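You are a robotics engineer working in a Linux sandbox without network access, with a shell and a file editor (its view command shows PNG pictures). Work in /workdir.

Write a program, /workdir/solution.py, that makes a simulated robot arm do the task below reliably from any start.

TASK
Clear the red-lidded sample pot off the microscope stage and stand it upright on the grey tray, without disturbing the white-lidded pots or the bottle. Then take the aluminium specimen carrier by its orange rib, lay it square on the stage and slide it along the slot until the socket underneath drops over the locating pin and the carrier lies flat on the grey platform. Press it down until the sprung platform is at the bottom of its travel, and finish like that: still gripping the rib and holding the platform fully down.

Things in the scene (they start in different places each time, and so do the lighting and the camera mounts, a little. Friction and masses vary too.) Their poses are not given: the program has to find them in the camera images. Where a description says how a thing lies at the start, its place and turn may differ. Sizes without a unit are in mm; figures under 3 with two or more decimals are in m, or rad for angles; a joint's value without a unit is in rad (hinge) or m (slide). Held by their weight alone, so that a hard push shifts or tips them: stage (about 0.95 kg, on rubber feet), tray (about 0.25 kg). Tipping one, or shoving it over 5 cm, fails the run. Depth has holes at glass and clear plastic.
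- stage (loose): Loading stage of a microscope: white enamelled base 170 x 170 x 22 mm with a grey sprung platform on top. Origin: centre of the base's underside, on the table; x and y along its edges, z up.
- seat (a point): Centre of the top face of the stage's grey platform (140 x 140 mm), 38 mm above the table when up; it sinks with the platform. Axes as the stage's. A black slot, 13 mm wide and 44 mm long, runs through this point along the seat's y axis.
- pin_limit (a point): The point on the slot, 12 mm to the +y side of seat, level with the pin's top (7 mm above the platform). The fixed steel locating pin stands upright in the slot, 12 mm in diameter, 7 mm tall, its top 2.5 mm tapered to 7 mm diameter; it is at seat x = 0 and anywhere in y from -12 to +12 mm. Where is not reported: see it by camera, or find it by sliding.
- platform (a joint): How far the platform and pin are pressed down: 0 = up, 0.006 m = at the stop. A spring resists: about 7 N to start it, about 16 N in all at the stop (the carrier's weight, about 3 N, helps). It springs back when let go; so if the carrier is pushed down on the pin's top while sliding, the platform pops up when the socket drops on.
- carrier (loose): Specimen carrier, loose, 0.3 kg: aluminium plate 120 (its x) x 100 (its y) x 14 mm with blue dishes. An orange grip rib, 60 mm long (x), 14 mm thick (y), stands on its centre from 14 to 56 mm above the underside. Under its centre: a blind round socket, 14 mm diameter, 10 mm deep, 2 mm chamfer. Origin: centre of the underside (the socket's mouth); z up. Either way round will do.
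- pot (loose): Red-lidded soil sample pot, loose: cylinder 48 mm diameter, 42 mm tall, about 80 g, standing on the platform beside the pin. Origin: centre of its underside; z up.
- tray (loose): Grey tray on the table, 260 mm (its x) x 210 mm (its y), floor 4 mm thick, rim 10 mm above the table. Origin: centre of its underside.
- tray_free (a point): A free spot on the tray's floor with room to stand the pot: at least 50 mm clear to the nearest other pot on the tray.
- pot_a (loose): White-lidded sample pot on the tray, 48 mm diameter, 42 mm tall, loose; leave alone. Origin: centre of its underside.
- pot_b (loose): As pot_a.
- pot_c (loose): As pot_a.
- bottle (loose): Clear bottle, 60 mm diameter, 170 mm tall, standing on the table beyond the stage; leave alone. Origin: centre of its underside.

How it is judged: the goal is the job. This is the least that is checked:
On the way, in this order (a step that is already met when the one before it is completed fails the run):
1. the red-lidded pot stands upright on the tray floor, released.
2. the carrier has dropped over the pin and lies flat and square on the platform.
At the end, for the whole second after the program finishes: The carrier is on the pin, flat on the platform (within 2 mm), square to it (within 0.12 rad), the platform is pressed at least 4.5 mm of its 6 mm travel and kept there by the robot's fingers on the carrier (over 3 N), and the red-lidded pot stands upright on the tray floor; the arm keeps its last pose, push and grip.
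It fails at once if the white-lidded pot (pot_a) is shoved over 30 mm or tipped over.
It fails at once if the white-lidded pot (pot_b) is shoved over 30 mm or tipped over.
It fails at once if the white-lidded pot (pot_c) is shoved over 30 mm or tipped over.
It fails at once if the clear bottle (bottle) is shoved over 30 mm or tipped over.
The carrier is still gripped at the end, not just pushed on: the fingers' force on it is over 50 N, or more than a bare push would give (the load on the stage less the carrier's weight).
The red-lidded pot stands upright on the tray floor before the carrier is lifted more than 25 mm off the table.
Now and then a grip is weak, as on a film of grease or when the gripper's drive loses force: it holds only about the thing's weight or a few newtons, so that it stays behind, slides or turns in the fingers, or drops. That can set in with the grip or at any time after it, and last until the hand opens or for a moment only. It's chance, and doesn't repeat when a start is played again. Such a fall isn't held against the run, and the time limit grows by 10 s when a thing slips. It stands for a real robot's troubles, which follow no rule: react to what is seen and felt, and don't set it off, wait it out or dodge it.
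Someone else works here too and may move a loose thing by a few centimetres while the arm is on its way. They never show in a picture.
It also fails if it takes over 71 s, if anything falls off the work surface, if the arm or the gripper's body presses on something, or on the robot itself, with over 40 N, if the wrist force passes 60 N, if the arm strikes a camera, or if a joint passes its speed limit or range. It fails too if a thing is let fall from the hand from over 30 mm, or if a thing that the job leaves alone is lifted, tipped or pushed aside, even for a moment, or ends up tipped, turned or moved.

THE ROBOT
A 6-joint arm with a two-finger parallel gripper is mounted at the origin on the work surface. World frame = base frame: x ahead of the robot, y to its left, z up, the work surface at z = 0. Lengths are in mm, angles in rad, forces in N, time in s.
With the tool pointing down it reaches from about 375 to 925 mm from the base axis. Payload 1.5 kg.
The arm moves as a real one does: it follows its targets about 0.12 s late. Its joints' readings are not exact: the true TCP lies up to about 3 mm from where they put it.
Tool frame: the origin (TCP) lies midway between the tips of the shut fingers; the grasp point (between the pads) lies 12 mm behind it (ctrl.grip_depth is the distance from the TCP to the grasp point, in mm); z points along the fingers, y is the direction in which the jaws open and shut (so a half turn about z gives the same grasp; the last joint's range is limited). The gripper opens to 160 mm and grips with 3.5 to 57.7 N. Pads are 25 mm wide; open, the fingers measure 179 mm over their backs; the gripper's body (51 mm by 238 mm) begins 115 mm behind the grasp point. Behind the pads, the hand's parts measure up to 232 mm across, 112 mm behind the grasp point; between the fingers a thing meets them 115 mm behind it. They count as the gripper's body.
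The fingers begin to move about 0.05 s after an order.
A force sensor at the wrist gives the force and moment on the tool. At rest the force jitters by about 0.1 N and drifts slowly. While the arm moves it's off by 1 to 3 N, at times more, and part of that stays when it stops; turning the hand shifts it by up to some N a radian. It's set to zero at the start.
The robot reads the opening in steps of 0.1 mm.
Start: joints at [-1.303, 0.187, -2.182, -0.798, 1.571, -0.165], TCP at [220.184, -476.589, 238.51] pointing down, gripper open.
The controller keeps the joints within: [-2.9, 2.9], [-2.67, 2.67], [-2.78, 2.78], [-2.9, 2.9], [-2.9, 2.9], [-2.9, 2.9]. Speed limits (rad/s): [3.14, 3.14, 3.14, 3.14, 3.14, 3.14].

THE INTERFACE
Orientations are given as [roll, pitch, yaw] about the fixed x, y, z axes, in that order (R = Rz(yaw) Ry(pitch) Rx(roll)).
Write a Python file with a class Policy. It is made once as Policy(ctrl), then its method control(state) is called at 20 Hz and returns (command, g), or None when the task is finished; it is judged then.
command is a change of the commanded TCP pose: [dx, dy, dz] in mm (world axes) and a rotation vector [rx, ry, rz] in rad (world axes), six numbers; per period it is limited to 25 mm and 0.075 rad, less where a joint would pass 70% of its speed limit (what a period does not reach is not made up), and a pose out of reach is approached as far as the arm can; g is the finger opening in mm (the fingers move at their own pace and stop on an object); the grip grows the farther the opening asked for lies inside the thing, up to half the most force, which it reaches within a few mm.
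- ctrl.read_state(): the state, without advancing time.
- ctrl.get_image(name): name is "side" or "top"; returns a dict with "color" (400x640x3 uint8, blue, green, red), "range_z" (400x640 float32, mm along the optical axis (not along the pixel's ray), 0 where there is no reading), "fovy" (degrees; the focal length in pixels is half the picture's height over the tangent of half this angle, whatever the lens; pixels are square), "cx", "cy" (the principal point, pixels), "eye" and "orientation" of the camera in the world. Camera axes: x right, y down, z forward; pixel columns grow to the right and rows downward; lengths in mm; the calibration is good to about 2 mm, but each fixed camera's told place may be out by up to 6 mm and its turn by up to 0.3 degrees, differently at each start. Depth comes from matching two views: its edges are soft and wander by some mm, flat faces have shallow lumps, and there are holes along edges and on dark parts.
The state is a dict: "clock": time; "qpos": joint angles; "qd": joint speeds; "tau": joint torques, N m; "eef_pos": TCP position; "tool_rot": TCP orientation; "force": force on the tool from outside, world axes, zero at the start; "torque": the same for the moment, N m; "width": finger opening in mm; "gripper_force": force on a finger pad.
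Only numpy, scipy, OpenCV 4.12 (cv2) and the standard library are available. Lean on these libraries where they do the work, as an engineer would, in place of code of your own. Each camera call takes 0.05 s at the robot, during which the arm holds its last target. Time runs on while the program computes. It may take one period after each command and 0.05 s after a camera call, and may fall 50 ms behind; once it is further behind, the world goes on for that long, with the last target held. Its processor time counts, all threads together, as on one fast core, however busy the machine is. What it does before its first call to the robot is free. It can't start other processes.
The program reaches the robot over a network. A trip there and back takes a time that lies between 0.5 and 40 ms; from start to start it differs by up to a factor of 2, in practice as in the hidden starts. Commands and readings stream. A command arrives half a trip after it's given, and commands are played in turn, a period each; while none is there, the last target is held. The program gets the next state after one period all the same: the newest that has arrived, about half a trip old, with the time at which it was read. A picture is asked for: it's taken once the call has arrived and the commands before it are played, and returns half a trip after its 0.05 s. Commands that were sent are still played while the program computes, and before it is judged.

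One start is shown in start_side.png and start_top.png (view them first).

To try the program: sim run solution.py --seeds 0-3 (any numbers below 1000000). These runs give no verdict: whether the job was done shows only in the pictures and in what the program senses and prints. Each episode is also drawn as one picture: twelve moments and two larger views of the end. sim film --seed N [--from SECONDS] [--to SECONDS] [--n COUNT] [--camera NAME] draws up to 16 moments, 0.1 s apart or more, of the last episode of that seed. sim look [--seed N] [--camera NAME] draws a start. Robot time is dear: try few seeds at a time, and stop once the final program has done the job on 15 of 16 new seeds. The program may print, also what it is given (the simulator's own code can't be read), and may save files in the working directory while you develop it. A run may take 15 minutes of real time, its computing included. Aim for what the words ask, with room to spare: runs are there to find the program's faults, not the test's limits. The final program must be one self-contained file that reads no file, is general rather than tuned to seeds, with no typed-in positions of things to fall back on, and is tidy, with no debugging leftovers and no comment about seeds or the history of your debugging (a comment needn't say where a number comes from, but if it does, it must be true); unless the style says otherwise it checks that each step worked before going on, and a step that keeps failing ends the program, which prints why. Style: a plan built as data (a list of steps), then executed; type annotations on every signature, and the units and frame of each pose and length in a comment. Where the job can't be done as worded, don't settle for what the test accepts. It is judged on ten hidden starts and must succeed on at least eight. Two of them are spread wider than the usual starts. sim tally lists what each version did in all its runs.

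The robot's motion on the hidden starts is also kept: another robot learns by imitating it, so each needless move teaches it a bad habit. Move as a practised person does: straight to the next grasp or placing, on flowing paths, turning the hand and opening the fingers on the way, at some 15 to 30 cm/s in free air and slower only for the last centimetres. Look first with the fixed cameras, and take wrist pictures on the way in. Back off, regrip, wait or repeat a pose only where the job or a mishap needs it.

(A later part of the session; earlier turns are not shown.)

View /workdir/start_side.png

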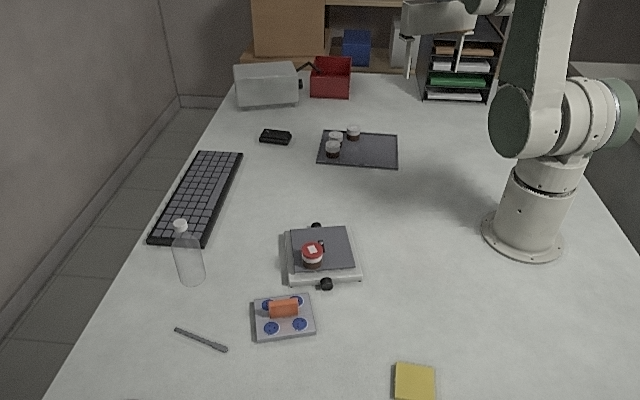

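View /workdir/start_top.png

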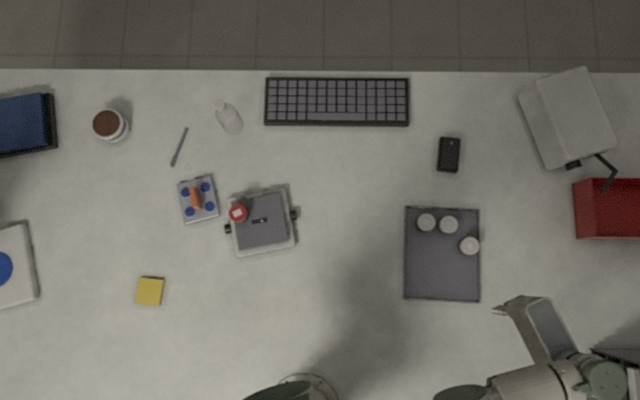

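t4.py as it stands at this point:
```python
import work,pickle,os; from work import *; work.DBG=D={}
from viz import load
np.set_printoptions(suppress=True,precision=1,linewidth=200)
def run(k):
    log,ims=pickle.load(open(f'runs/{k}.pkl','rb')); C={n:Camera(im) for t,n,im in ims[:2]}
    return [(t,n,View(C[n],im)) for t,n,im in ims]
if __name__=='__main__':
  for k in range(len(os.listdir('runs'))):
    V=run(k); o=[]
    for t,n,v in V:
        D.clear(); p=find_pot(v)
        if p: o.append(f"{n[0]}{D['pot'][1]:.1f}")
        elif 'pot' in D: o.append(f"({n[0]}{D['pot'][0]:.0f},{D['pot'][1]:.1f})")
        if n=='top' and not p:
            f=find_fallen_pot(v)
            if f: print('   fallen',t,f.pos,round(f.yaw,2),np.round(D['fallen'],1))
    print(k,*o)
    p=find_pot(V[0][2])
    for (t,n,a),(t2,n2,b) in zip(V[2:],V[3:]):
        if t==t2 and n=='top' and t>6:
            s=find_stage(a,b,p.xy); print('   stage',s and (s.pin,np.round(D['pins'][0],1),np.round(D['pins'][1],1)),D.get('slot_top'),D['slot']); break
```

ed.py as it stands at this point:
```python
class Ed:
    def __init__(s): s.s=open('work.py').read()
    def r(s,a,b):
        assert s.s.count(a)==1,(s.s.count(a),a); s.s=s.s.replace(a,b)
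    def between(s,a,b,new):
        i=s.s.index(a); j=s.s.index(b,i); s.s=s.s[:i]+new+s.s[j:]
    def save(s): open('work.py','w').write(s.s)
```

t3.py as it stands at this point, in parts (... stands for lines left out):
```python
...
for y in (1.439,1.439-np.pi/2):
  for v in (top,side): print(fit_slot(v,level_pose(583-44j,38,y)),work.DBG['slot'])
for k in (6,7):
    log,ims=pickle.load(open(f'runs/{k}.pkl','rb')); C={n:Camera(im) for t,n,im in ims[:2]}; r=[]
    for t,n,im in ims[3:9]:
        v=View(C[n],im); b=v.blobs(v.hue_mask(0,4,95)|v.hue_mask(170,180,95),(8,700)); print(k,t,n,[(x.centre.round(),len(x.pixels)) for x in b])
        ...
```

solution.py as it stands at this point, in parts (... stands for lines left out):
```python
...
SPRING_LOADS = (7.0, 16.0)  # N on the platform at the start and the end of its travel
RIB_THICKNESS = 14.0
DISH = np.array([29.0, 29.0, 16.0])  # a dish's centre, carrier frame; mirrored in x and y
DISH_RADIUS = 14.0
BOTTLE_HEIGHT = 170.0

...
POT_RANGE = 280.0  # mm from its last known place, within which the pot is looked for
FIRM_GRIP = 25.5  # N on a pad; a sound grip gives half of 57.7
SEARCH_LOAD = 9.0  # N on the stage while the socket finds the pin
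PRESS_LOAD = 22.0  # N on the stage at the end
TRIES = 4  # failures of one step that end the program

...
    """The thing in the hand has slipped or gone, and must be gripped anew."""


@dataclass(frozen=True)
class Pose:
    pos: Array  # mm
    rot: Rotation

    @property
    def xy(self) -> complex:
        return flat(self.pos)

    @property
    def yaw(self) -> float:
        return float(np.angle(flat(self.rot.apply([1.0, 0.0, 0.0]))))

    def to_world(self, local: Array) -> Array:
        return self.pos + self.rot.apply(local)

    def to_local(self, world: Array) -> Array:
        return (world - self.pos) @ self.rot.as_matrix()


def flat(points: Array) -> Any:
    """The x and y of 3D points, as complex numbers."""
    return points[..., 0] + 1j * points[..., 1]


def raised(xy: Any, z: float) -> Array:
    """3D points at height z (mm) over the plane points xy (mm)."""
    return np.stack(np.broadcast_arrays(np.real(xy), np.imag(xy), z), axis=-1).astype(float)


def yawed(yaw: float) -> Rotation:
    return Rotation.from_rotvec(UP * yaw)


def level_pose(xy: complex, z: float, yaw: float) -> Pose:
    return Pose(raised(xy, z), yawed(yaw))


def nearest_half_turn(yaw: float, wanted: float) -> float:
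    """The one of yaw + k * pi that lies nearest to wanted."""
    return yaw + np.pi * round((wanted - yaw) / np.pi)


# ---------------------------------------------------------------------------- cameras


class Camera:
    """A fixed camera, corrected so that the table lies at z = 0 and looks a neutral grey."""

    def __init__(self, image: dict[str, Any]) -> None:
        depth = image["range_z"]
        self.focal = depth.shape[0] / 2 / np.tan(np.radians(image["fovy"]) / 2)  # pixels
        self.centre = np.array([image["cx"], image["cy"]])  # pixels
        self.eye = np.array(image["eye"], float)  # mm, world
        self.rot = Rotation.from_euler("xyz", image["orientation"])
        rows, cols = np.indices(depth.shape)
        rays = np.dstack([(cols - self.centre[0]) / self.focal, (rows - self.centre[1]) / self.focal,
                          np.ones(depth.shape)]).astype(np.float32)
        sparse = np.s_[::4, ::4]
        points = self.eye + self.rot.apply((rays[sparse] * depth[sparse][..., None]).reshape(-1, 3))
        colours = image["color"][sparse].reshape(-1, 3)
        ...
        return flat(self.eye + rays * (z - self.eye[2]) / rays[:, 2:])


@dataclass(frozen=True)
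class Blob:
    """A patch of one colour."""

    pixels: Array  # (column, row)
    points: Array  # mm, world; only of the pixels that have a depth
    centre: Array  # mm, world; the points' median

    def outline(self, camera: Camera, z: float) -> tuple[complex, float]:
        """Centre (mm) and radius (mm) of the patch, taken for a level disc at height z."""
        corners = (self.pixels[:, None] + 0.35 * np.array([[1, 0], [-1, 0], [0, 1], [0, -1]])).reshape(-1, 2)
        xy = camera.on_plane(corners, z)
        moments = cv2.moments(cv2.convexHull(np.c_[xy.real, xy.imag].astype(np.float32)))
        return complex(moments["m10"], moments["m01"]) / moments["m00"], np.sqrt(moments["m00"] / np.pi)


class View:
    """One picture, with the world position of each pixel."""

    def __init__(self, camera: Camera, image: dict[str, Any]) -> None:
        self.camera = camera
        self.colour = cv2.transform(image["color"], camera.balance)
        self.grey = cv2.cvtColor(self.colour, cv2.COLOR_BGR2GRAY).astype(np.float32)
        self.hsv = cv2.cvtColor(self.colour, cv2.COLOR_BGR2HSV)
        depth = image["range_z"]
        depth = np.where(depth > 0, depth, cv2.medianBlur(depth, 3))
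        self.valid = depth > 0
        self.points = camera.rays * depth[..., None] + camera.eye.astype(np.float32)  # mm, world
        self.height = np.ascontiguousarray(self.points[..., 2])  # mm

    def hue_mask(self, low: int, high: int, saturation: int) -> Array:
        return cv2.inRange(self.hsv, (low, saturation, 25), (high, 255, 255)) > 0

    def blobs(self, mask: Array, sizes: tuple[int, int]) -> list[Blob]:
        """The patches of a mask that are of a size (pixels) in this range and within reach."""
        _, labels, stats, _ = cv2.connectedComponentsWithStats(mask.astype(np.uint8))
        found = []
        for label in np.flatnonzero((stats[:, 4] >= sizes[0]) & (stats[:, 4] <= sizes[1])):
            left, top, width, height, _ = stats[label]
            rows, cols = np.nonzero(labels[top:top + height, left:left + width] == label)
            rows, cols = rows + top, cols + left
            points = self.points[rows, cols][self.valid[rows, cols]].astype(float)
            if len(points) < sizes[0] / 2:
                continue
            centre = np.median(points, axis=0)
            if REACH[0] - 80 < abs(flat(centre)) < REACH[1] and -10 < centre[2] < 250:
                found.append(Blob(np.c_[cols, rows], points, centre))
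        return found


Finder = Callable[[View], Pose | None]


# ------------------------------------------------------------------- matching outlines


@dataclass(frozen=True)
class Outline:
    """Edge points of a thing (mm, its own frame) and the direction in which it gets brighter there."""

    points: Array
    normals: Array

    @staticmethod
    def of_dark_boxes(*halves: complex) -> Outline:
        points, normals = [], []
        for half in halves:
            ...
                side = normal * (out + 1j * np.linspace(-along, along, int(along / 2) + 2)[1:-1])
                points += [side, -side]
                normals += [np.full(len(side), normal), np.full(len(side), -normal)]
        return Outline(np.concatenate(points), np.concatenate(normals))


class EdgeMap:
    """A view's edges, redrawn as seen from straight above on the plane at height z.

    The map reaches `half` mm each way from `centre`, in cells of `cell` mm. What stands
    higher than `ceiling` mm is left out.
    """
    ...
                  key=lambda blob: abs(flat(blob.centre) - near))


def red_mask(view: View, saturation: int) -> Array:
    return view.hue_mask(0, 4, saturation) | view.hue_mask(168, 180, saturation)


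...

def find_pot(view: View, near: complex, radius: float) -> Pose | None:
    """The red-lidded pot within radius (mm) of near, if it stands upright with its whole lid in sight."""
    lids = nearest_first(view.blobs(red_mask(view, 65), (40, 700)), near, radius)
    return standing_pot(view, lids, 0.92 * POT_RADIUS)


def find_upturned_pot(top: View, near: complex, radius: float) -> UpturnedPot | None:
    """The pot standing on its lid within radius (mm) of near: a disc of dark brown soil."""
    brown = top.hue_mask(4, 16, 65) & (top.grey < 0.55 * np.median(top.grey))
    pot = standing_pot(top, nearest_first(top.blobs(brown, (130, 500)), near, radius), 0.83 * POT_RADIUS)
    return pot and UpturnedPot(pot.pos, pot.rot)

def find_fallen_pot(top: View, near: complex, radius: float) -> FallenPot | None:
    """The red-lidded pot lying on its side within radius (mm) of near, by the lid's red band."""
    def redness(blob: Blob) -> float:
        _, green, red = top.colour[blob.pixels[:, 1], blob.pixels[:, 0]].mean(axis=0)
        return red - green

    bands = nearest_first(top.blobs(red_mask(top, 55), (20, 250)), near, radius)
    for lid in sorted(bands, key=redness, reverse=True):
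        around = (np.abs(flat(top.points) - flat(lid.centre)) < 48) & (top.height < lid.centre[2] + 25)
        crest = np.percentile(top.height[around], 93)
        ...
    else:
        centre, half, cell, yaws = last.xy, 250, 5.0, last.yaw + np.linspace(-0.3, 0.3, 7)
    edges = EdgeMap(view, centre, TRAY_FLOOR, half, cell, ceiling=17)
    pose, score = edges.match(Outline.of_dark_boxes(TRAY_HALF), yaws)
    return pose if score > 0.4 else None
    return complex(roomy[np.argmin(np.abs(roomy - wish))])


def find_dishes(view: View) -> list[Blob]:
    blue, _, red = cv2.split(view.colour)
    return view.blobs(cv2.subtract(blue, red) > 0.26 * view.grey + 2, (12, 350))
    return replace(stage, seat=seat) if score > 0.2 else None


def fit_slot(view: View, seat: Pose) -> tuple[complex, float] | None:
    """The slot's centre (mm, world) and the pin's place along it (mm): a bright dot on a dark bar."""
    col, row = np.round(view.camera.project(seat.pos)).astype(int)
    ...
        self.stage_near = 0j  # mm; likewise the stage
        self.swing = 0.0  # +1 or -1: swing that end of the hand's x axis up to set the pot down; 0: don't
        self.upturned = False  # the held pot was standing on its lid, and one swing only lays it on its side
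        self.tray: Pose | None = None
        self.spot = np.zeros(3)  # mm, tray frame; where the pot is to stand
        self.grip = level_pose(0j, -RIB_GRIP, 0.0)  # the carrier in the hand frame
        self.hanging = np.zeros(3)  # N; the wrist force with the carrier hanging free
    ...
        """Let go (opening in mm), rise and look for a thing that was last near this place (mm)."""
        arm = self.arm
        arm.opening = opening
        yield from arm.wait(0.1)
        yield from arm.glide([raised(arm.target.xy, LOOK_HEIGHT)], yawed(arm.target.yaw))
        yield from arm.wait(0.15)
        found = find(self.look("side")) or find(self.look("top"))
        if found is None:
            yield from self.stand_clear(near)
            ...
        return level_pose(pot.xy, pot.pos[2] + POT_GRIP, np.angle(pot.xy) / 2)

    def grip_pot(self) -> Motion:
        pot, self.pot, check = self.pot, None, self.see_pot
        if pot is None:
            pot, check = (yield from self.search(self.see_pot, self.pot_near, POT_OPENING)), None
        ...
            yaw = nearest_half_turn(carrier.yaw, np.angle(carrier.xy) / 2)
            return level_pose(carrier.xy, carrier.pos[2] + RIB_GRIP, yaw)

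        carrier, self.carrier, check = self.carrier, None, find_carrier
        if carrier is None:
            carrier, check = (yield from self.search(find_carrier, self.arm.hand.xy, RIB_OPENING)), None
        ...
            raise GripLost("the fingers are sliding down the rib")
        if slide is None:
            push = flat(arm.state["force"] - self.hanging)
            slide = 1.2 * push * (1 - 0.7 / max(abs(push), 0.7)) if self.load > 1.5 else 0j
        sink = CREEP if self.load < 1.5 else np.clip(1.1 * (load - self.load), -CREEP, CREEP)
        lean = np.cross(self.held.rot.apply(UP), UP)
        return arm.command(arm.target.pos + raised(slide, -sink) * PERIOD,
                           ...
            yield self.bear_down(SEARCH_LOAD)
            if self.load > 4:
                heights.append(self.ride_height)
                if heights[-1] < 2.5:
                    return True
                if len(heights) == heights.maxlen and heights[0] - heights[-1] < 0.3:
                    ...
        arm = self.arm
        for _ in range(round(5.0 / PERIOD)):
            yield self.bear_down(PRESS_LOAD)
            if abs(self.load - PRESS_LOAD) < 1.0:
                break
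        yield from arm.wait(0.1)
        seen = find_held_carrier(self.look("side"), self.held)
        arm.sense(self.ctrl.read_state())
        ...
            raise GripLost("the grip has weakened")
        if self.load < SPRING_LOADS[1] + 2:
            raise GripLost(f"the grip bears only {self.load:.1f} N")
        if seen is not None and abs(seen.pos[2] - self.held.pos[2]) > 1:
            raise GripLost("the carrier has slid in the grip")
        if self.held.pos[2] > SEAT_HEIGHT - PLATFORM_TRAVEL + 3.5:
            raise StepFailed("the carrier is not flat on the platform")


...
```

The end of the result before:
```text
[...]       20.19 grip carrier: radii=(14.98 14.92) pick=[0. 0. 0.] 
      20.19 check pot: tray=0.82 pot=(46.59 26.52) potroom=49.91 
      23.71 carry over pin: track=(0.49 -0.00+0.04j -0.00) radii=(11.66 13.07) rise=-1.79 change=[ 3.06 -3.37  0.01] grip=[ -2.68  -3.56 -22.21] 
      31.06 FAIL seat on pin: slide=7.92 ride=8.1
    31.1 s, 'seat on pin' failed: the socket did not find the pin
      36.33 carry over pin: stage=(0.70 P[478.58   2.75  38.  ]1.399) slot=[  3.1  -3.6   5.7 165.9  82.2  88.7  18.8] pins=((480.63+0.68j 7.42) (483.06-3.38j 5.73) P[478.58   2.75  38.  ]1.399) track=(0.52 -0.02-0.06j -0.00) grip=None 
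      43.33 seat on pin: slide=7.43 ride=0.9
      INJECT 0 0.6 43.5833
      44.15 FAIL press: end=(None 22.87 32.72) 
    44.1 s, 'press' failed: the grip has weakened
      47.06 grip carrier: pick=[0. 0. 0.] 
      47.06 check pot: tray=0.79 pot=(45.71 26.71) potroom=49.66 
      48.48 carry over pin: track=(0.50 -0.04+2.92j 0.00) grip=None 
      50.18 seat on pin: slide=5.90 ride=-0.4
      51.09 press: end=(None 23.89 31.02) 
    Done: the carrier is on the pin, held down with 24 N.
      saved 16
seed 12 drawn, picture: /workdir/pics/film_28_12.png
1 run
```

```bash
cd /workdir; cat > t8.py <<'E'
from t4 import *
import sys
def crop(v,xy,z,h=32,s=4):
    u,w=v.camera.project(raised(xy,z)).round().astype(int); c=cv2.getRectSubPix(v.colour,(2*h,2*h),(float(u),float(w)))
    return cv2.resize(c,None,fx=s,fy=s,interpolation=0)
if __name__=='__main__':
  rows=[]
  for k,pot,st,ts in ((13,548+119j,528+67j,(29,32,36,44,52)),(14,533+103j,533+60j,(12,16,24,26,32)),(16,450+25j,479+1j,(11,15,23,36,44))):
    V=run(k); S=[(t,v) for t,n,v in V if n=='side']; T=[(t,v) for t,n,v in V if n=='top']
    at=lambda L,t:min(L,key=lambda a:abs(a[0]-t-.4))[1]
    rows.append(np.hstack([crop(S[0][1],pot,80),crop(S[1][1],pot,80),crop(at(S,ts[0]),st,38),crop(at(T,ts[0]),st,38)]+[crop(at(S,t),st,70) for t in ts[2:]]))
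  cv2.imwrite('o1.png',np.vstack(rows))
E
python3 t8.py
```

View /workdir/o1.png

View /workdir/pics/film_28_12.png

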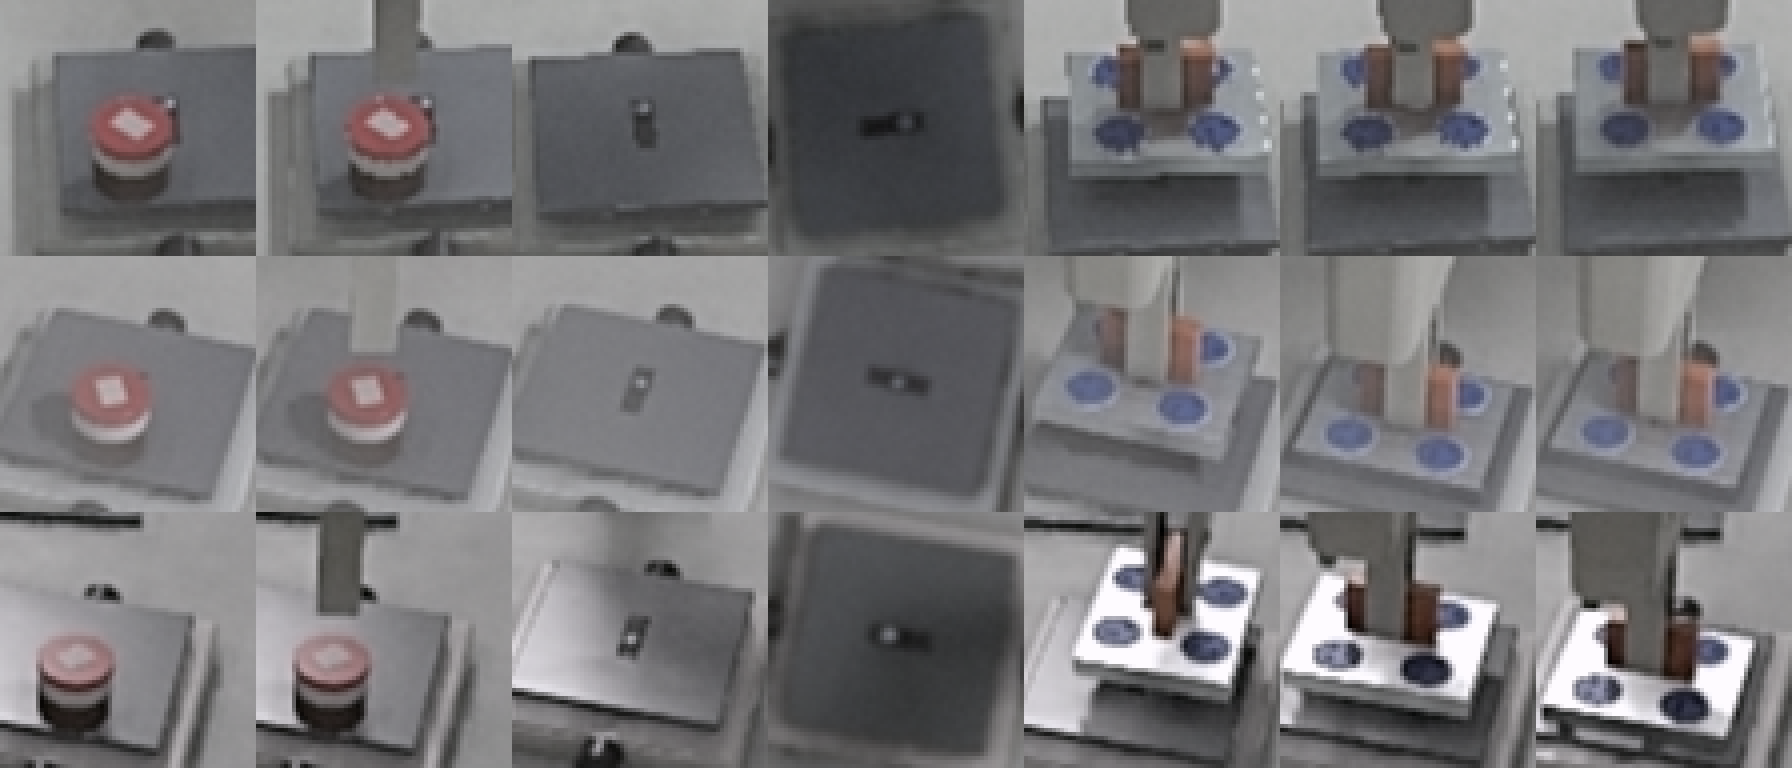

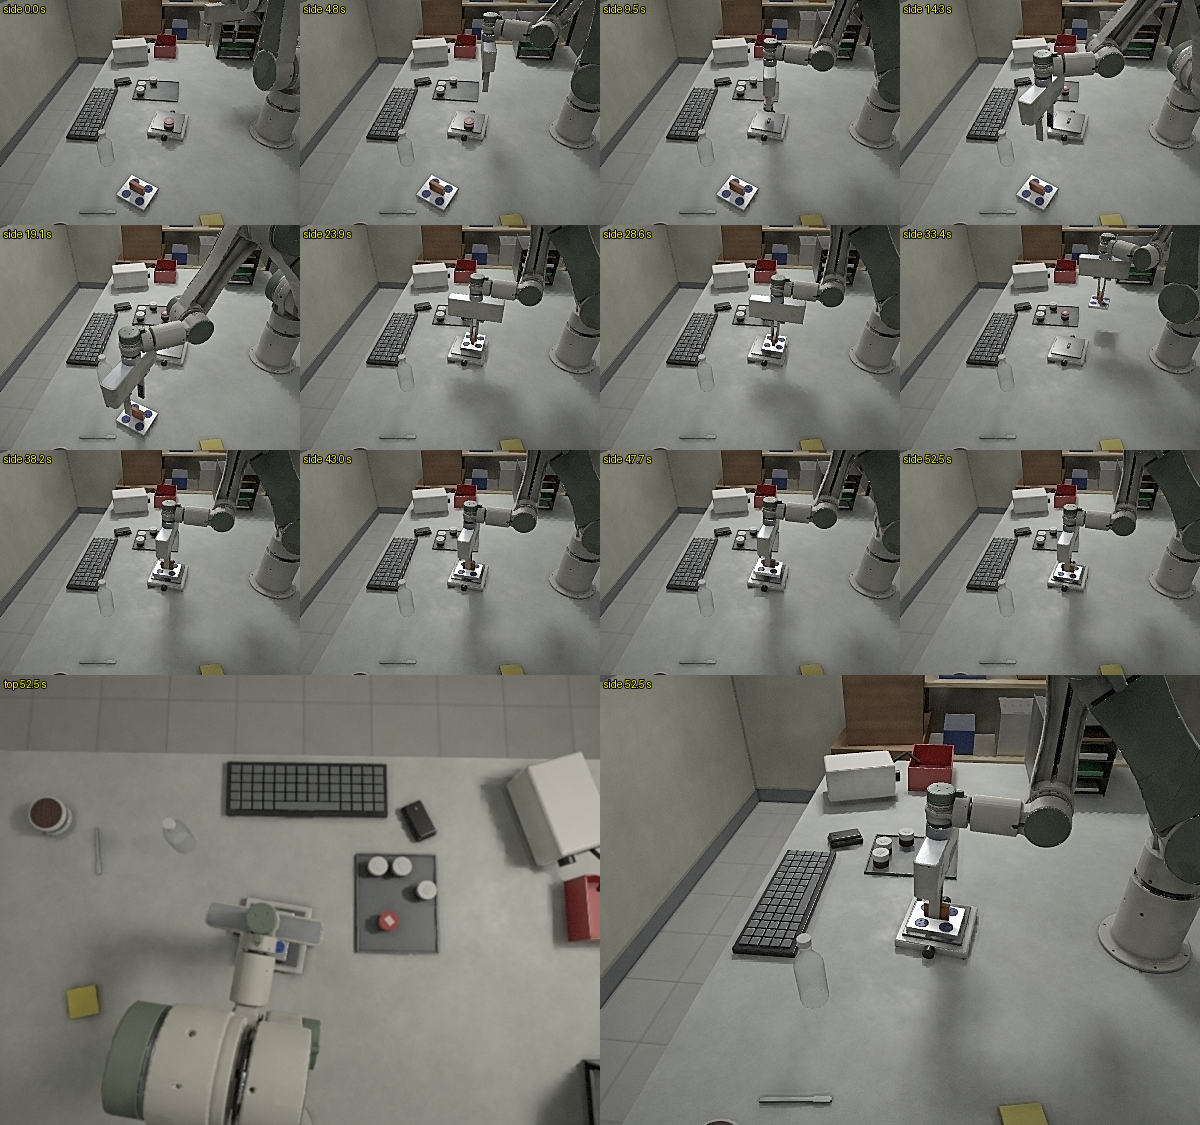

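```bash
cd /workdir; python3 - <<'E'
from ed import Ed
e=Ed()
# blobs
e.r('''    def hue_mask(self, low: int, high: int, saturation: int) -> Array:
        return cv2.inRange(self.hsv, (low, saturation, 25), (high, 255, 255)) > 0
''','''    def hue_mask(self, low: int, high: int, chroma: int) -> Array:
        """Pixels of a hue in this range (0 to 180, wrapping round) and at least this chroma."""
        return ((self.hue.astype(np.int16) - low) % 180 <= (high - low) % 180) & (self.chroma >= chroma)

    def vivid(self, mask: Array) -> Array:
        """The part of a mask with about half the chroma of its neighbours or more, whatever the haze."""
        peak = cv2.dilate(cv2.blur(self.chroma * mask, (5, 5)), np.ones((9, 9)))
        return mask & (self.chroma > 0.55 * peak)
''')
e.r("        self.hsv = cv2.cvtColor(self.colour, cv2.COLOR_BGR2HSV)\n","""        self.hue, saturation, value = cv2.split(cv2.cvtColor(self.colour, cv2.COLOR_BGR2HSV))
        self.chroma = cv2.multiply(saturation, value, scale=1 / 255)
""")
e.r('''def red_mask(view: View, saturation: int) -> Array:
    return view.hue_mask(0, 4, saturation) | view.hue_mask(168, 180, saturation)''','''def red_mask(view: View) -> Array:
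    return view.vivid(view.hue_mask(168, 4, 15))''')
e.r("red_mask(view, 65)","red_mask(view)"); e.r("red_mask(top, 55)","red_mask(top)")
e.r("top.hue_mask(4, 16, 65)","top.hue_mask(4, 16, 11)")
e.r('''    def redness(blob: Blob) -> float:
        _, green, red = top.colour[blob.pixels[:, 1], blob.pixels[:, 0]].mean(axis=0)
        return red - green

''','')
e.r("key=redness, reverse=True)","key=lambda blob: -top.chroma[blob.pixels[:, 1], blob.pixels[:, 0]].mean())")
e.r("self.colour = cv2.transform","colour = cv2.transform"); e.s=e.s.replace("self.colour","colour")
e.r("""        return Outline(np.concatenate(points), np.concatenate(normals))
""","""        return Outline(np.concatenate(points), np.concatenate(normals))

    @staticmethod
    def of_dark_discs(centres: Array, radius: float) -> Outline:
        normals = np.exp(2j * np.pi * np.arange(32) / 32)
        return Outline((centres[:, None] + radius * normals).ravel(), np.tile(normals, len(centres)))
""")
e.between("    def of_dark_boxes(","    @staticmethod",'''    def of_dark_box(half: complex) -> Outline:
        points, normals = [], []
        for normal, out, along in ((1, half.real, half.imag), (1j, half.imag, half.real)):
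            side = normal * (out + 1j * np.linspace(-along, along, int(along / 2) + 2)[1:-1])
            points += [side, -side]
            normals += [np.full(len(side), normal), np.full(len(side), -normal)]
        return Outline(np.concatenate(points), np.concatenate(normals))

''')
e.s=e.s.replace("of_dark_boxes","of_dark_box")
e.r("DISH_RADIUS = 14.0","DISH_RADIUS = 14.5\nPLATE_TOP = 14.0  # above the carrier's underside")
e.between("def find_dishes(","@dataclass(frozen=True)\nclass Stage",'''def plate_offset(view: View, carrier: Pose) -> float | None:
    """How far (mm) the plate's top lies above where this pose has it, by the half nearer the camera."""
    col, row = np.round(view.camera.project(carrier.pos)).astype(int)
    window = np.s_[max(row - 50, 0):row + 50, max(col - 50, 0):col + 50]
    x, y, z = carrier.to_local(view.points[window][view.valid[window]]).T
    y = y * np.sign(carrier.to_local(view.camera.eye)[1])
    z = z[(np.abs(np.abs(x) - 36) < 16) & (np.abs(y - 30) < 13) & (np.abs(z) < 40)]
    if len(z) < 30:
        return None
    return float(np.median(z[z > np.percentile(z, 80) - 7])) - (PLATE_TOP + DISH[2]) / 2


def find_dishes(view: View, carrier: Pose) -> tuple[Array, Array] | None:
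    """The two dishes on the camera's side of the rib, within about 15 mm of where this pose has them.

    Returns their centres (mm) in the carrier's frame, and as seen on a level plane in the world.
    """
    side = np.sign(carrier.to_local(view.camera.eye)[1])
    model = DISH * np.array([[-1, side, 1], [1, side, 1]])
    middle = carrier.to_world(model.mean(axis=0))
    pair = np.array([-DISH[0], DISH[0]], complex)
    edges = EdgeMap(view, flat(middle), middle[2], 64, 1.5, ceiling=middle[2] + 16)
    seen, score = edges.match(Outline.of_dark_discs(pair, DISH_RADIUS), carrier.yaw + np.linspace(-0.24, 0.24, 7))
    DBG['dish']=score
    return (model, seen.to_world(raised(pair, 0.0))) if score > 0.3 else None


def find_carrier(view: View) -> Pose | None:
    """The carrier where it lies: roughly by its orange rib, then precisely by its blue dishes."""
    blue = view.blobs(view.vivid(view.hue_mask(100, 130, 20)), (12, 400))
    ribs = view.blobs(view.vivid(view.hue_mask(5, 16, 20)), (40, 1500))
    for rib in sorted(ribs, key=lambda blob: -len(blob.pixels)):
        dishes = [blob for blob in blue if abs(flat(blob.centre - rib.centre)) < 65]
        if len(dishes) < 2:
            continue
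        base = float(np.median(np.concatenate([blob.points[:, 2] for blob in dishes]))) - DISH[2]
        base = next((z for z in (0.0, SEAT_HEIGHT) if abs(z - base) < 3.5), base)
        crest = flat(rib.points[rib.points[:, 2] > np.percentile(rib.points[:, 2], 60)])
        rough = level_pose(crest.mean(), base, np.angle(np.mean((crest - crest.mean()) ** 2)) / 2)
        DBG['rough']=rough
        seen = find_dishes(view, rough)
        if seen is None:
            return rough
        model, centres = seen
        rot = yawed(np.angle(flat(centres[1] - centres[0])))
        return Pose(centres.mean(axis=0) - rot.apply(model.mean(axis=0)), rot)
    return None


def find_held_carrier(view: View, expected: Pose) -> Pose | None:
    """The carrier in the hand. Between flat pads it can only slide, and turn about its own y axis."""
    slid = plate_offset(view, expected)
    DBG['rise']=slid
    if slid is not None and abs(slid) > 3.0:  # less than this is the depth's own error
        expected = Pose(expected.pos + UP * slid, expected.rot)
    seen = find_dishes(view, expected)
    if seen is None:
        return None
    model, centres = seen

    def moved(x: float, y: float, pitch: float = 0.0) -> Pose:
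        return Pose(expected.pos + [x, y, 0.0], expected.rot * Rotation.from_rotvec([0.0, pitch, 0.0]))

    def error(change: Array) -> Array:
        return (view.camera.project(moved(*change).to_world(model)) - view.camera.project(centres)).ravel()

    change = optimize.least_squares(error, np.zeros(3), method="lm").x
    DBG['change']=change
    if abs(change[2]) < 0.04:  # likewise within the camera's error
        change = optimize.least_squares(error, change[:2], method="lm").x
    return moved(*change)


''')
e.between("def fit_slot(","# ------",'''@dataclass(frozen=True)
class Slot:
    seat: Pose
    pin: float  # mm along the seat's y axis
    fit: float  # the share of the picture's contrast that slot and pin explain


def fit_slot(view: View, seat: Pose) -> Slot:
    """Fit a dark bar with a bright dot on it to the picture, within 10 mm of the seat and at its yaw."""
    col, row = np.round(view.camera.project(seat.pos)).astype(int)
    pixels = np.mgrid[col - 22:col + 23, row - 22:row + 23].reshape(2, -1).T
    pixels = pixels[np.abs(view.camera.on_plane(pixels, SEAT_HEIGHT) - seat.xy) < 38]
    back = np.exp(-1j * seat.yaw)
    floor, top = ((view.camera.on_plane(pixels, z) - seat.xy) * back for z in (SEAT_HEIGHT, PIN_TOP))
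    sight = view.camera.eye - seat.pos
    top = top - PIN_GLINT * flat(sight) / np.linalg.norm(sight) * back
    ground = np.c_[np.ones(len(floor)), floor.real, floor.imag]
    grey = view.grey[pixels[:, 1], pixels[:, 0]]
    contrast = grey - ground @ np.linalg.lstsq(ground, grey, rcond=None)[0]

    def band(offset: Array, half: float) -> Array:
        return special.ndtr((half - np.abs(offset)) / 2.5)

    def error(guess: Array) -> Array:
        x, y, pin = guess
        slot = band(floor.real - x, SLOT_HALF.real) * band(floor.imag - y, SLOT_HALF.imag)
        dot = np.exp(-0.5 * (np.abs(top - complex(x, y + pin)) / 3.2) ** 2)
        parts = np.c_[-slot, dot, ground]
        weights = np.linalg.lstsq(parts, contrast, rcond=None)[0]
        weights[:2] = np.maximum(weights[:2], 0.0)
        return parts @ weights - contrast

    shifts = np.arange(-10.0, 11.0)
    darkness = (band(floor.real - shifts[:, None], SLOT_HALF.real) * np.maximum(-contrast, 0)
                @ band(floor.imag - shifts[:, None], SLOT_HALF.imag).T)
    x, y = shifts[list(np.unravel_index(darkness.argmax(), darkness.shape))]
    start = min(((x, y, pin) for pin in np.linspace(-15, 15, 11)), key=lambda guess: np.var(error(guess)))
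    best = optimize.least_squares(error, start, method="lm", xtol=1e-3, max_nfev=40)
    centre = seat.xy + complex(*best.x[:2]) / back
    return Slot(level_pose(centre, SEAT_HEIGHT, seat.yaw), best.x[2], 1 - best.fun.var() / contrast.var())


def find_stage(top: View, side: View, near: complex) -> Stage | None:
    """The cleared stage, within about 130 mm of near, and its pin."""
    edges = EdgeMap(top, near, SEAT_HEIGHT, 240, 4.0, ceiling=PIN_TOP + 10)
    square, score = edges.match(Outline.of_dark_box(PLATFORM_HALF), np.arange(0, np.pi / 2, 0.1))
    above = max((fit_slot(top, level_pose(square.xy, SEAT_HEIGHT, square.yaw - turn)) for turn in (0, np.pi / 2)),
                key=lambda slot: slot.fit)
    DBG['stage']=score,square,above.fit,above.pin
    if score < 0.3 or above.fit < 0.4:
        return None
    aslant = fit_slot(side, above.seat)
    DBG['slot']=aslant.fit,aslant.pin,aslant.seat.xy-above.seat.xy
    slots = [above, aslant] if aslant.fit > 0.4 else [above]
    seat, pin = slots[-1].seat, np.clip(np.mean([slot.pin for slot in slots]), -PIN_RANGE, PIN_RANGE)
    return Stage(seat, float(pin), stage_edges(side, seat).learn(seat, STAGE_HALF))


''')
# hover checks only where the side camera can see
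e.r("        self.tray: Pose | None = None\n","        self.side_sees = {\"pot\": False, \"carrier\": False}  # at the start\n        self.tray: Pose | None = None\n")
e.r("        gaps =","        self.side_sees = {name: pair[1] is not None for name, pair in zip(self.side_sees, pairs)}\n        gaps =")
e.r("pot, self.pot, check = self.pot, None, self.see_pot","pot, self.pot = self.pot, None\n        check = self.see_pot if self.side_sees[\"pot\"] else None")
e.r("carrier, self.carrier, check = self.carrier, None, find_carrier","carrier, self.carrier = self.carrier, None\n        check = find_carrier if self.side_sees[\"carrier\"] else None")
# seating and pressing
e.r("if self.load > 1.5 else 0j","if 1.5 < self.load < 14 else 0j")
e.r("heights[-1] < 2.5","heights[-1] < 3.2")
e.r("abs(self.load - PRESS_LOAD) < 1.0","self.load > PRESS_LOAD - 2")
e.r("PRESS_LOAD = 22.0","PRESS_LOAD = 23.0")
e.r("1.1 * (load - self.load)","0.9 * (load - self.load)")
e.r("        yield from arm.wait(0.1)\n        seen = find_held","        yield from arm.wait(0.15)\n        seen = find_held")
e.r("""        if seen is not None and abs(seen.pos[2] - self.held.pos[2]) > 1:
            raise GripLost("the carrier has slid in the grip")
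        if self.held.pos[2] > SEAT_HEIGHT - PLATFORM_TRAVEL + 3.5:
""","""        if (seen or self.held).pos[2] > SEAT_HEIGHT - PLATFORM_TRAVEL + 3.8:
""")
e.save()
E
cat > t9.py <<'E'
from t4 import *
import time,sys
f=lambda z:f"{z.real:.1f},{z.imag:.1f}"
for k in (map(int,sys.argv[1:]) if len(sys.argv)>1 else range(len(os.listdir('runs')))):
    log,ims=pickle.load(open(f'runs/{k}.pkl','rb')); V=run(k); o=[]; R=[]
    for t,n,v in V[:2]:
        D.clear(); p=find_pot(v,650,450); c=find_carrier(v); R.append((p,c)); o+=[n,f"pot{D['pot'][1]:.1f} dish{D['dish']:.2f} rough",f(D['rough'].xy-c.xy),f"{D['rough'].yaw-c.yaw:.2f}"]
    print(k,*o,'| diff pot',f(R[1][0].xy-R[0][0].xy),'car',f(R[1][1].xy-R[0][1].xy),f"{R[1][1].yaw-R[0][1].yaw:.3f}")
    p=find_pot(V[2][2],R[1][0].xy,280); print('    hover pot',p and f(p.xy-R[1][0].xy),round(D['pot'][1],1),end=' '); s=None
    for (t,n,a),(t2,n2,b) in zip(V[2:],V[3:]):
        if t==t2 and n=='top' and t>6:
            s=find_stage(a,b,R[0][0].xy)
            if s: print('stage',round(s.seat.yaw,2),np.round(D['stage'][2:],2),np.round(D['slot'][:2],2),f(D['slot'][2]),end=''); break
    print()
    if s:
      for t,n,v in V:
        st=min(log,key=lambda l:abs(l[0]['clock']-t))[0]
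        if n=='side' and abs(st['width']-14)<1 and abs(flat(st['eef_pos'])-s.pin_xy)<25:
            H=Rotation.from_euler('xyz',st['tool_rot'])*TOOL_FLIP; D.clear(); t0=time.process_time()
            h=find_held_carrier(v,Pose(st['eef_pos']-UP*22.2,H)); print(f"      held z={st['eef_pos'][2]-22.2:.1f} rise={D['rise']:.1f} dish={D['dish']:.2f}",h and (np.round(D['change'],2)*[1,1,100],f((h.xy-s.pin_xy)*np.exp(-1j*nearest_half_turn(s.seat.yaw,0)))),round((time.process_time()-t0)*1e3))
E
OMP_NUM_THREADS=1 python3 t9.py
```

```text
0 top pot24.9 dish0.89 rough -3.8,-2.8 -0.07 side pot27.1 dish0.94 rough -0.3,2.6 -0.02 | diff pot -3.8,-3.9 car -5.4,-3.5 -0.002
    hover pot 0.3,0.0 27.1 stage -0.24 [0.9 1.9] [0.8 1.7] -3.3,-4.2
      held z=66.8 rise=-0.2 dish=0.86 (array([-2.9, -4.1, -1. ]), '-3.0,1.0') 10
      held z=31.8 rise=0.0 dish=0.87 (array([-2.7, -4.2, -0. ]), '-0.4,-0.5') 10
1 top pot25.0 dish0.68 rough -0.8,1.9 -0.01 side pot25.6 dish0.93 rough -0.8,2.9 0.02 | diff pot 3.3,-5.0 car 4.6,-3.6 -0.021
    hover pot 0.0,0.0 25.6 stage 0.22 [0.9 2. ] [0.8 2.1] 3.2,-4.0
      held z=54.7 rise=6.8 dish=0.87 (array([ 1.4, -0.8, -1. ]), '-0.8,8.6') 10
      held z=25.6 rise=6.7 dish=0.86 (array([ 1.4, -1. , -0. ]), '1.2,-0.6') 10
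2 top pot25.3 dish0.85 rough 3.7,-1.1 -0.04 side pot26.8 dish0.91 rough -0.7,2.5 0.02 | diff pot 2.5,-5.9 car 0.3,-5.7 0.007
    hover pot 0.3,1.2 26.2 stage -0.23 [0.9 8.5] [0.8 7.5] 2.5,-4.6
      held z=61.2 rise=-0.9 dish=0.81 (array([ 0.4, -3.9,  0. ]), '-3.1,-0.3') 10
      held z=32.1 rise=0.2 dish=0.82 (array([ 0.7, -4.1, -0. ]), '1.8,1.8') 10
3 top pot24.9 dish0.86 rough -3.9,1.2 0.06 side pot26.4 dish0.94 rough 1.7,3.1 -0.02 | diff pot -0.5,2.4 car -1.4,4.9 0.010
    hover pot 0.2,0.1 26.5 stage 0.0 [0.9 6. ] [0.8 7.7] -0.6,1.3
      held z=61.2 rise=0.3 dish=0.88 (array([-0.7,  1.6,  0. ]), '-3.8,0.8') 10
      held z=32.1 rise=-0.9 dish=0.88 (array([-0.6,  1.4,  1. ]), '0.6,-0.4') 10
4 top pot25.1 dish0.90 rough -0.3,-2.2 -0.03 side pot25.8 dish0.93 rough 0.6,2.6 -0.04 | diff pot 2.2,1.8 car 2.0,2.6 0.006
    hover pot -0.1,1.9 24.7 stage -0.2 [ 0.9 -3.6] [ 0.7 -3.3] 2.2,2.4
      held z=61.2 rise=1.0 dish=0.79 (array([ 0.5,  3.7, -1. ]), '-4.7,2.3') 10
      held z=32.0 rise=1.9 dish=0.86 (array([ 0.4,  3.9, -1. ]), '0.9,0.4') 10
5 top pot25.0 dish0.81 rough -0.6,-2.2 -0.12 side pot26.3 dish0.92 rough -1.8,3.6 -0.00 | diff pot -0.5,-2.1 car -1.8,-1.5 -0.001
    hover pot -0.4,0.3 26.1 stage -0.1 [ 0.9 -9.9] [ 0.8 -8.4] -0.4,-1.2
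      held z=61.9 rise=0.8 dish=0.80 (array([-1.9, -1.1,  0. ]), '-3.7,-0.0') 10
      held z=32.4 rise=0.4 dish=0.79 (array([-2. , -1.6,  1. ]), '0.9,0.9') 10
6 top pot25.3 dish0.92 rough -1.7,-1.4 -0.05 side pot25.2 dish0.95 rough -0.1,3.2 0.03 | diff pot -3.3,-5.3 car -3.2,-3.1 -0.006
    hover pot -0.3,-0.6 25.7 stage 0.13 [ 0.9 -9.4] [ 0.8 -9.4] -3.6,-4.2
7 top pot24.9 dish0.85 rough -1.7,-0.7 0.03 side pot26.0 dish0.93 rough -2.0,3.6 0.00 | diff pot -2.7,-2.5 car -3.2,-2.0 -0.009
    hover pot 0.2,0.1 26.0 stage 0.14 [  0.9 -10.8] [ 0.8 -7.7] -1.8,-4.2
8 top pot24.6 dish0.86 rough 0.2,-2.1 -0.04 side pot25.8 dish0.90 rough 0.8,3.0 -0.04 | diff pot 8.6,2.3 car 8.3,3.9 0.006
    hover pot 0.1,0.2 25.7 stage -0.13 [0.9 7.5] [0.8 8.3] 8.7,2.1
9 top pot25.0 dish0.81 rough -5.7,-0.2 -0.00 side pot25.5 dish0.90 rough -1.5,3.0 -0.04 | diff pot 0.6,-2.5 car 1.9,0.2 -0.006
    hover pot -0.3,0.2 25.7 stage -0.04 [0.9 3.7] [0.8 3.7] 0.9,-1.7
      held z=61.2 rise=0.1 dish=0.92 (array([ 0.1,  1.4, -1. ]), '-4.0,2.3') 10
      held z=31.9 rise=0.8 dish=0.92 (array([ 0.4,  1.4, -0. ]), '1.8,0.4') 9
10 top pot24.9 dish0.85 rough -1.7,-0.7 0.03 side pot26.0 dish0.93 rough -2.0,3.6 0.00 | diff pot -2.7,-2.5 car -3.2,-2.0 -0.009
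    hover pot 0.2,0.2 26.0 stage 0.14 [ 0.9 -9.6] [ 0.8 -9. ] -2.0,-2.9
11 top pot25.3 dish0.92 rough -1.7,-1.4 -0.05 side pot25.2 dish0.95 rough -0.1,3.2 0.03 | diff pot -3.3,-5.3 car -3.2,-3.1 -0.006
    hover pot -0.5,-0.4 25.7 stage 0.13 [ 0.9 -9.8] [ 0.8 -9.4] -3.2,-4.3
12 top pot24.6 dish0.86 rough 0.2,-2.1 -0.04 side pot25.8 dish0.90 rough 0.8,3.0 -0.04 | diff pot 8.6,2.3 car 8.3,3.9 0.006
    hover pot 0.1,0.2 25.7 stage -0.13 [0.9 7.5] [0.8 8.5] 8.7,2.1
      held z=61.3 rise=1.1 dish=0.83 (array([ 2.8,  1.6, -1. ]), '-5.7,0.3') 10
      held z=32.0 rise=2.0 dish=0.86 (array([2.6, 0.7, 1. ]), '0.9,-0.2') 10
13 top pot25.3 dish0.92 rough -1.7,-1.4 -0.05 side pot25.2 dish0.95 rough -0.1,3.2 0.03 | diff pot -3.3,-5.3 car -3.2,-3.1 -0.006
    hover pot -0.1,-0.4 25.6 stage 0.13 [ 0.9 -9.9] [ 0.8 -8.9] -3.0,-5.0
      held z=62.0 rise=0.1 dish=0.81 (array([-3. , -6.8, -1. ]), '-4.6,-3.7') 10
      held z=63.2 rise=0.3 dish=0.82 (array([-1.4, -5.8,  1. ]), '-0.1,-3.5') 10
      held z=33.0 rise=-0.1 dish=0.83 (array([-1.4, -5.6, -1. ]), '-0.0,1.7') 10
      held z=63.3 rise=-0.6 dish=0.86 (array([-3. , -5.2, -1. ]), '-1.7,-6.1') 10
      held z=33.2 rise=0.4 dish=0.87 (array([-2.4, -5.2, -1. ]), '-1.3,1.3') 10
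14 top pot25.0 dish0.71 rough 0.3,-2.3 -0.07 side pot25.8 dish0.89 rough -0.3,3.1 0.00 | diff pot -0.7,7.6 car -1.4,9.6 -0.022
    hover pot -0.1,0.2 25.8 stage -0.17 [ 0.9 -0.6] [ 0.8 -2.2] -1.1,8.0
      held z=63.5 rise=2.5 dish=0.79 (array([ 3.8, -0.3, -1. ]), '4.8,-5.4') 10
      held z=29.5 rise=3.9 dish=0.76 (array([3.3, 3.3, 1. ]), '0.5,3.0') 10
      held z=63.0 rise=-0.0 dish=0.75 (array([1.7, 3. , 0. ]), '1.9,-1.9') 9
      held z=33.0 rise=-0.3 dish=0.75 (array([1.5, 3.4, 0. ]), '0.8,0.5') 9
15 top pot25.2 dish0.83 rough -0.1,-0.8 -0.09 side pot26.1 dish0.88 rough 1.5,3.8 0.02 | diff pot 8.8,-8.0 car 7.7,-5.9 0.001
    hover pot 0.2,0.3 25.8 stage -0.24 [0.9 9.6] [0.7 9.5] 8.1,-6.3
      held z=61.4 rise=0.5 dish=0.61 (array([ 5.4, -4.4, -0. ]), '-1.6,-1.0') 10
      held z=32.3 rise=-0.0 dish=0.66 (array([ 4.7, -5.1,  1. ]), '0.6,1.3') 9
16 top pot24.7 dish0.93 rough -0.4,-4.2 -0.13 side pot26.3 dish0.95 rough 0.4,2.6 -0.01 | diff pot 4.8,-0.3 car 1.6,2.5 0.011
    hover pot 0.1,0.2 26.4 stage -0.16 [0.9 7.6] [0.7 8.2] 4.3,-1.0
      held z=61.5 rise=-0.9 dish=0.94 (array([2.1, 1.1, 0. ]), '2.7,2.2') 10
      held z=32.7 rise=1.4 dish=0.94 (array([2.2, 0.6, 0. ]), '-0.4,2.2') 10
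      held z=63.1 rise=1.5 dish=0.95 (array([ 1.3, -1.1, -1. ]), '0.7,-3.5') 10
      held z=31.1 rise=1.7 dish=0.95 (array([ 0.8, -0.7,  1. ]), '-0.4,5.6') 10
```

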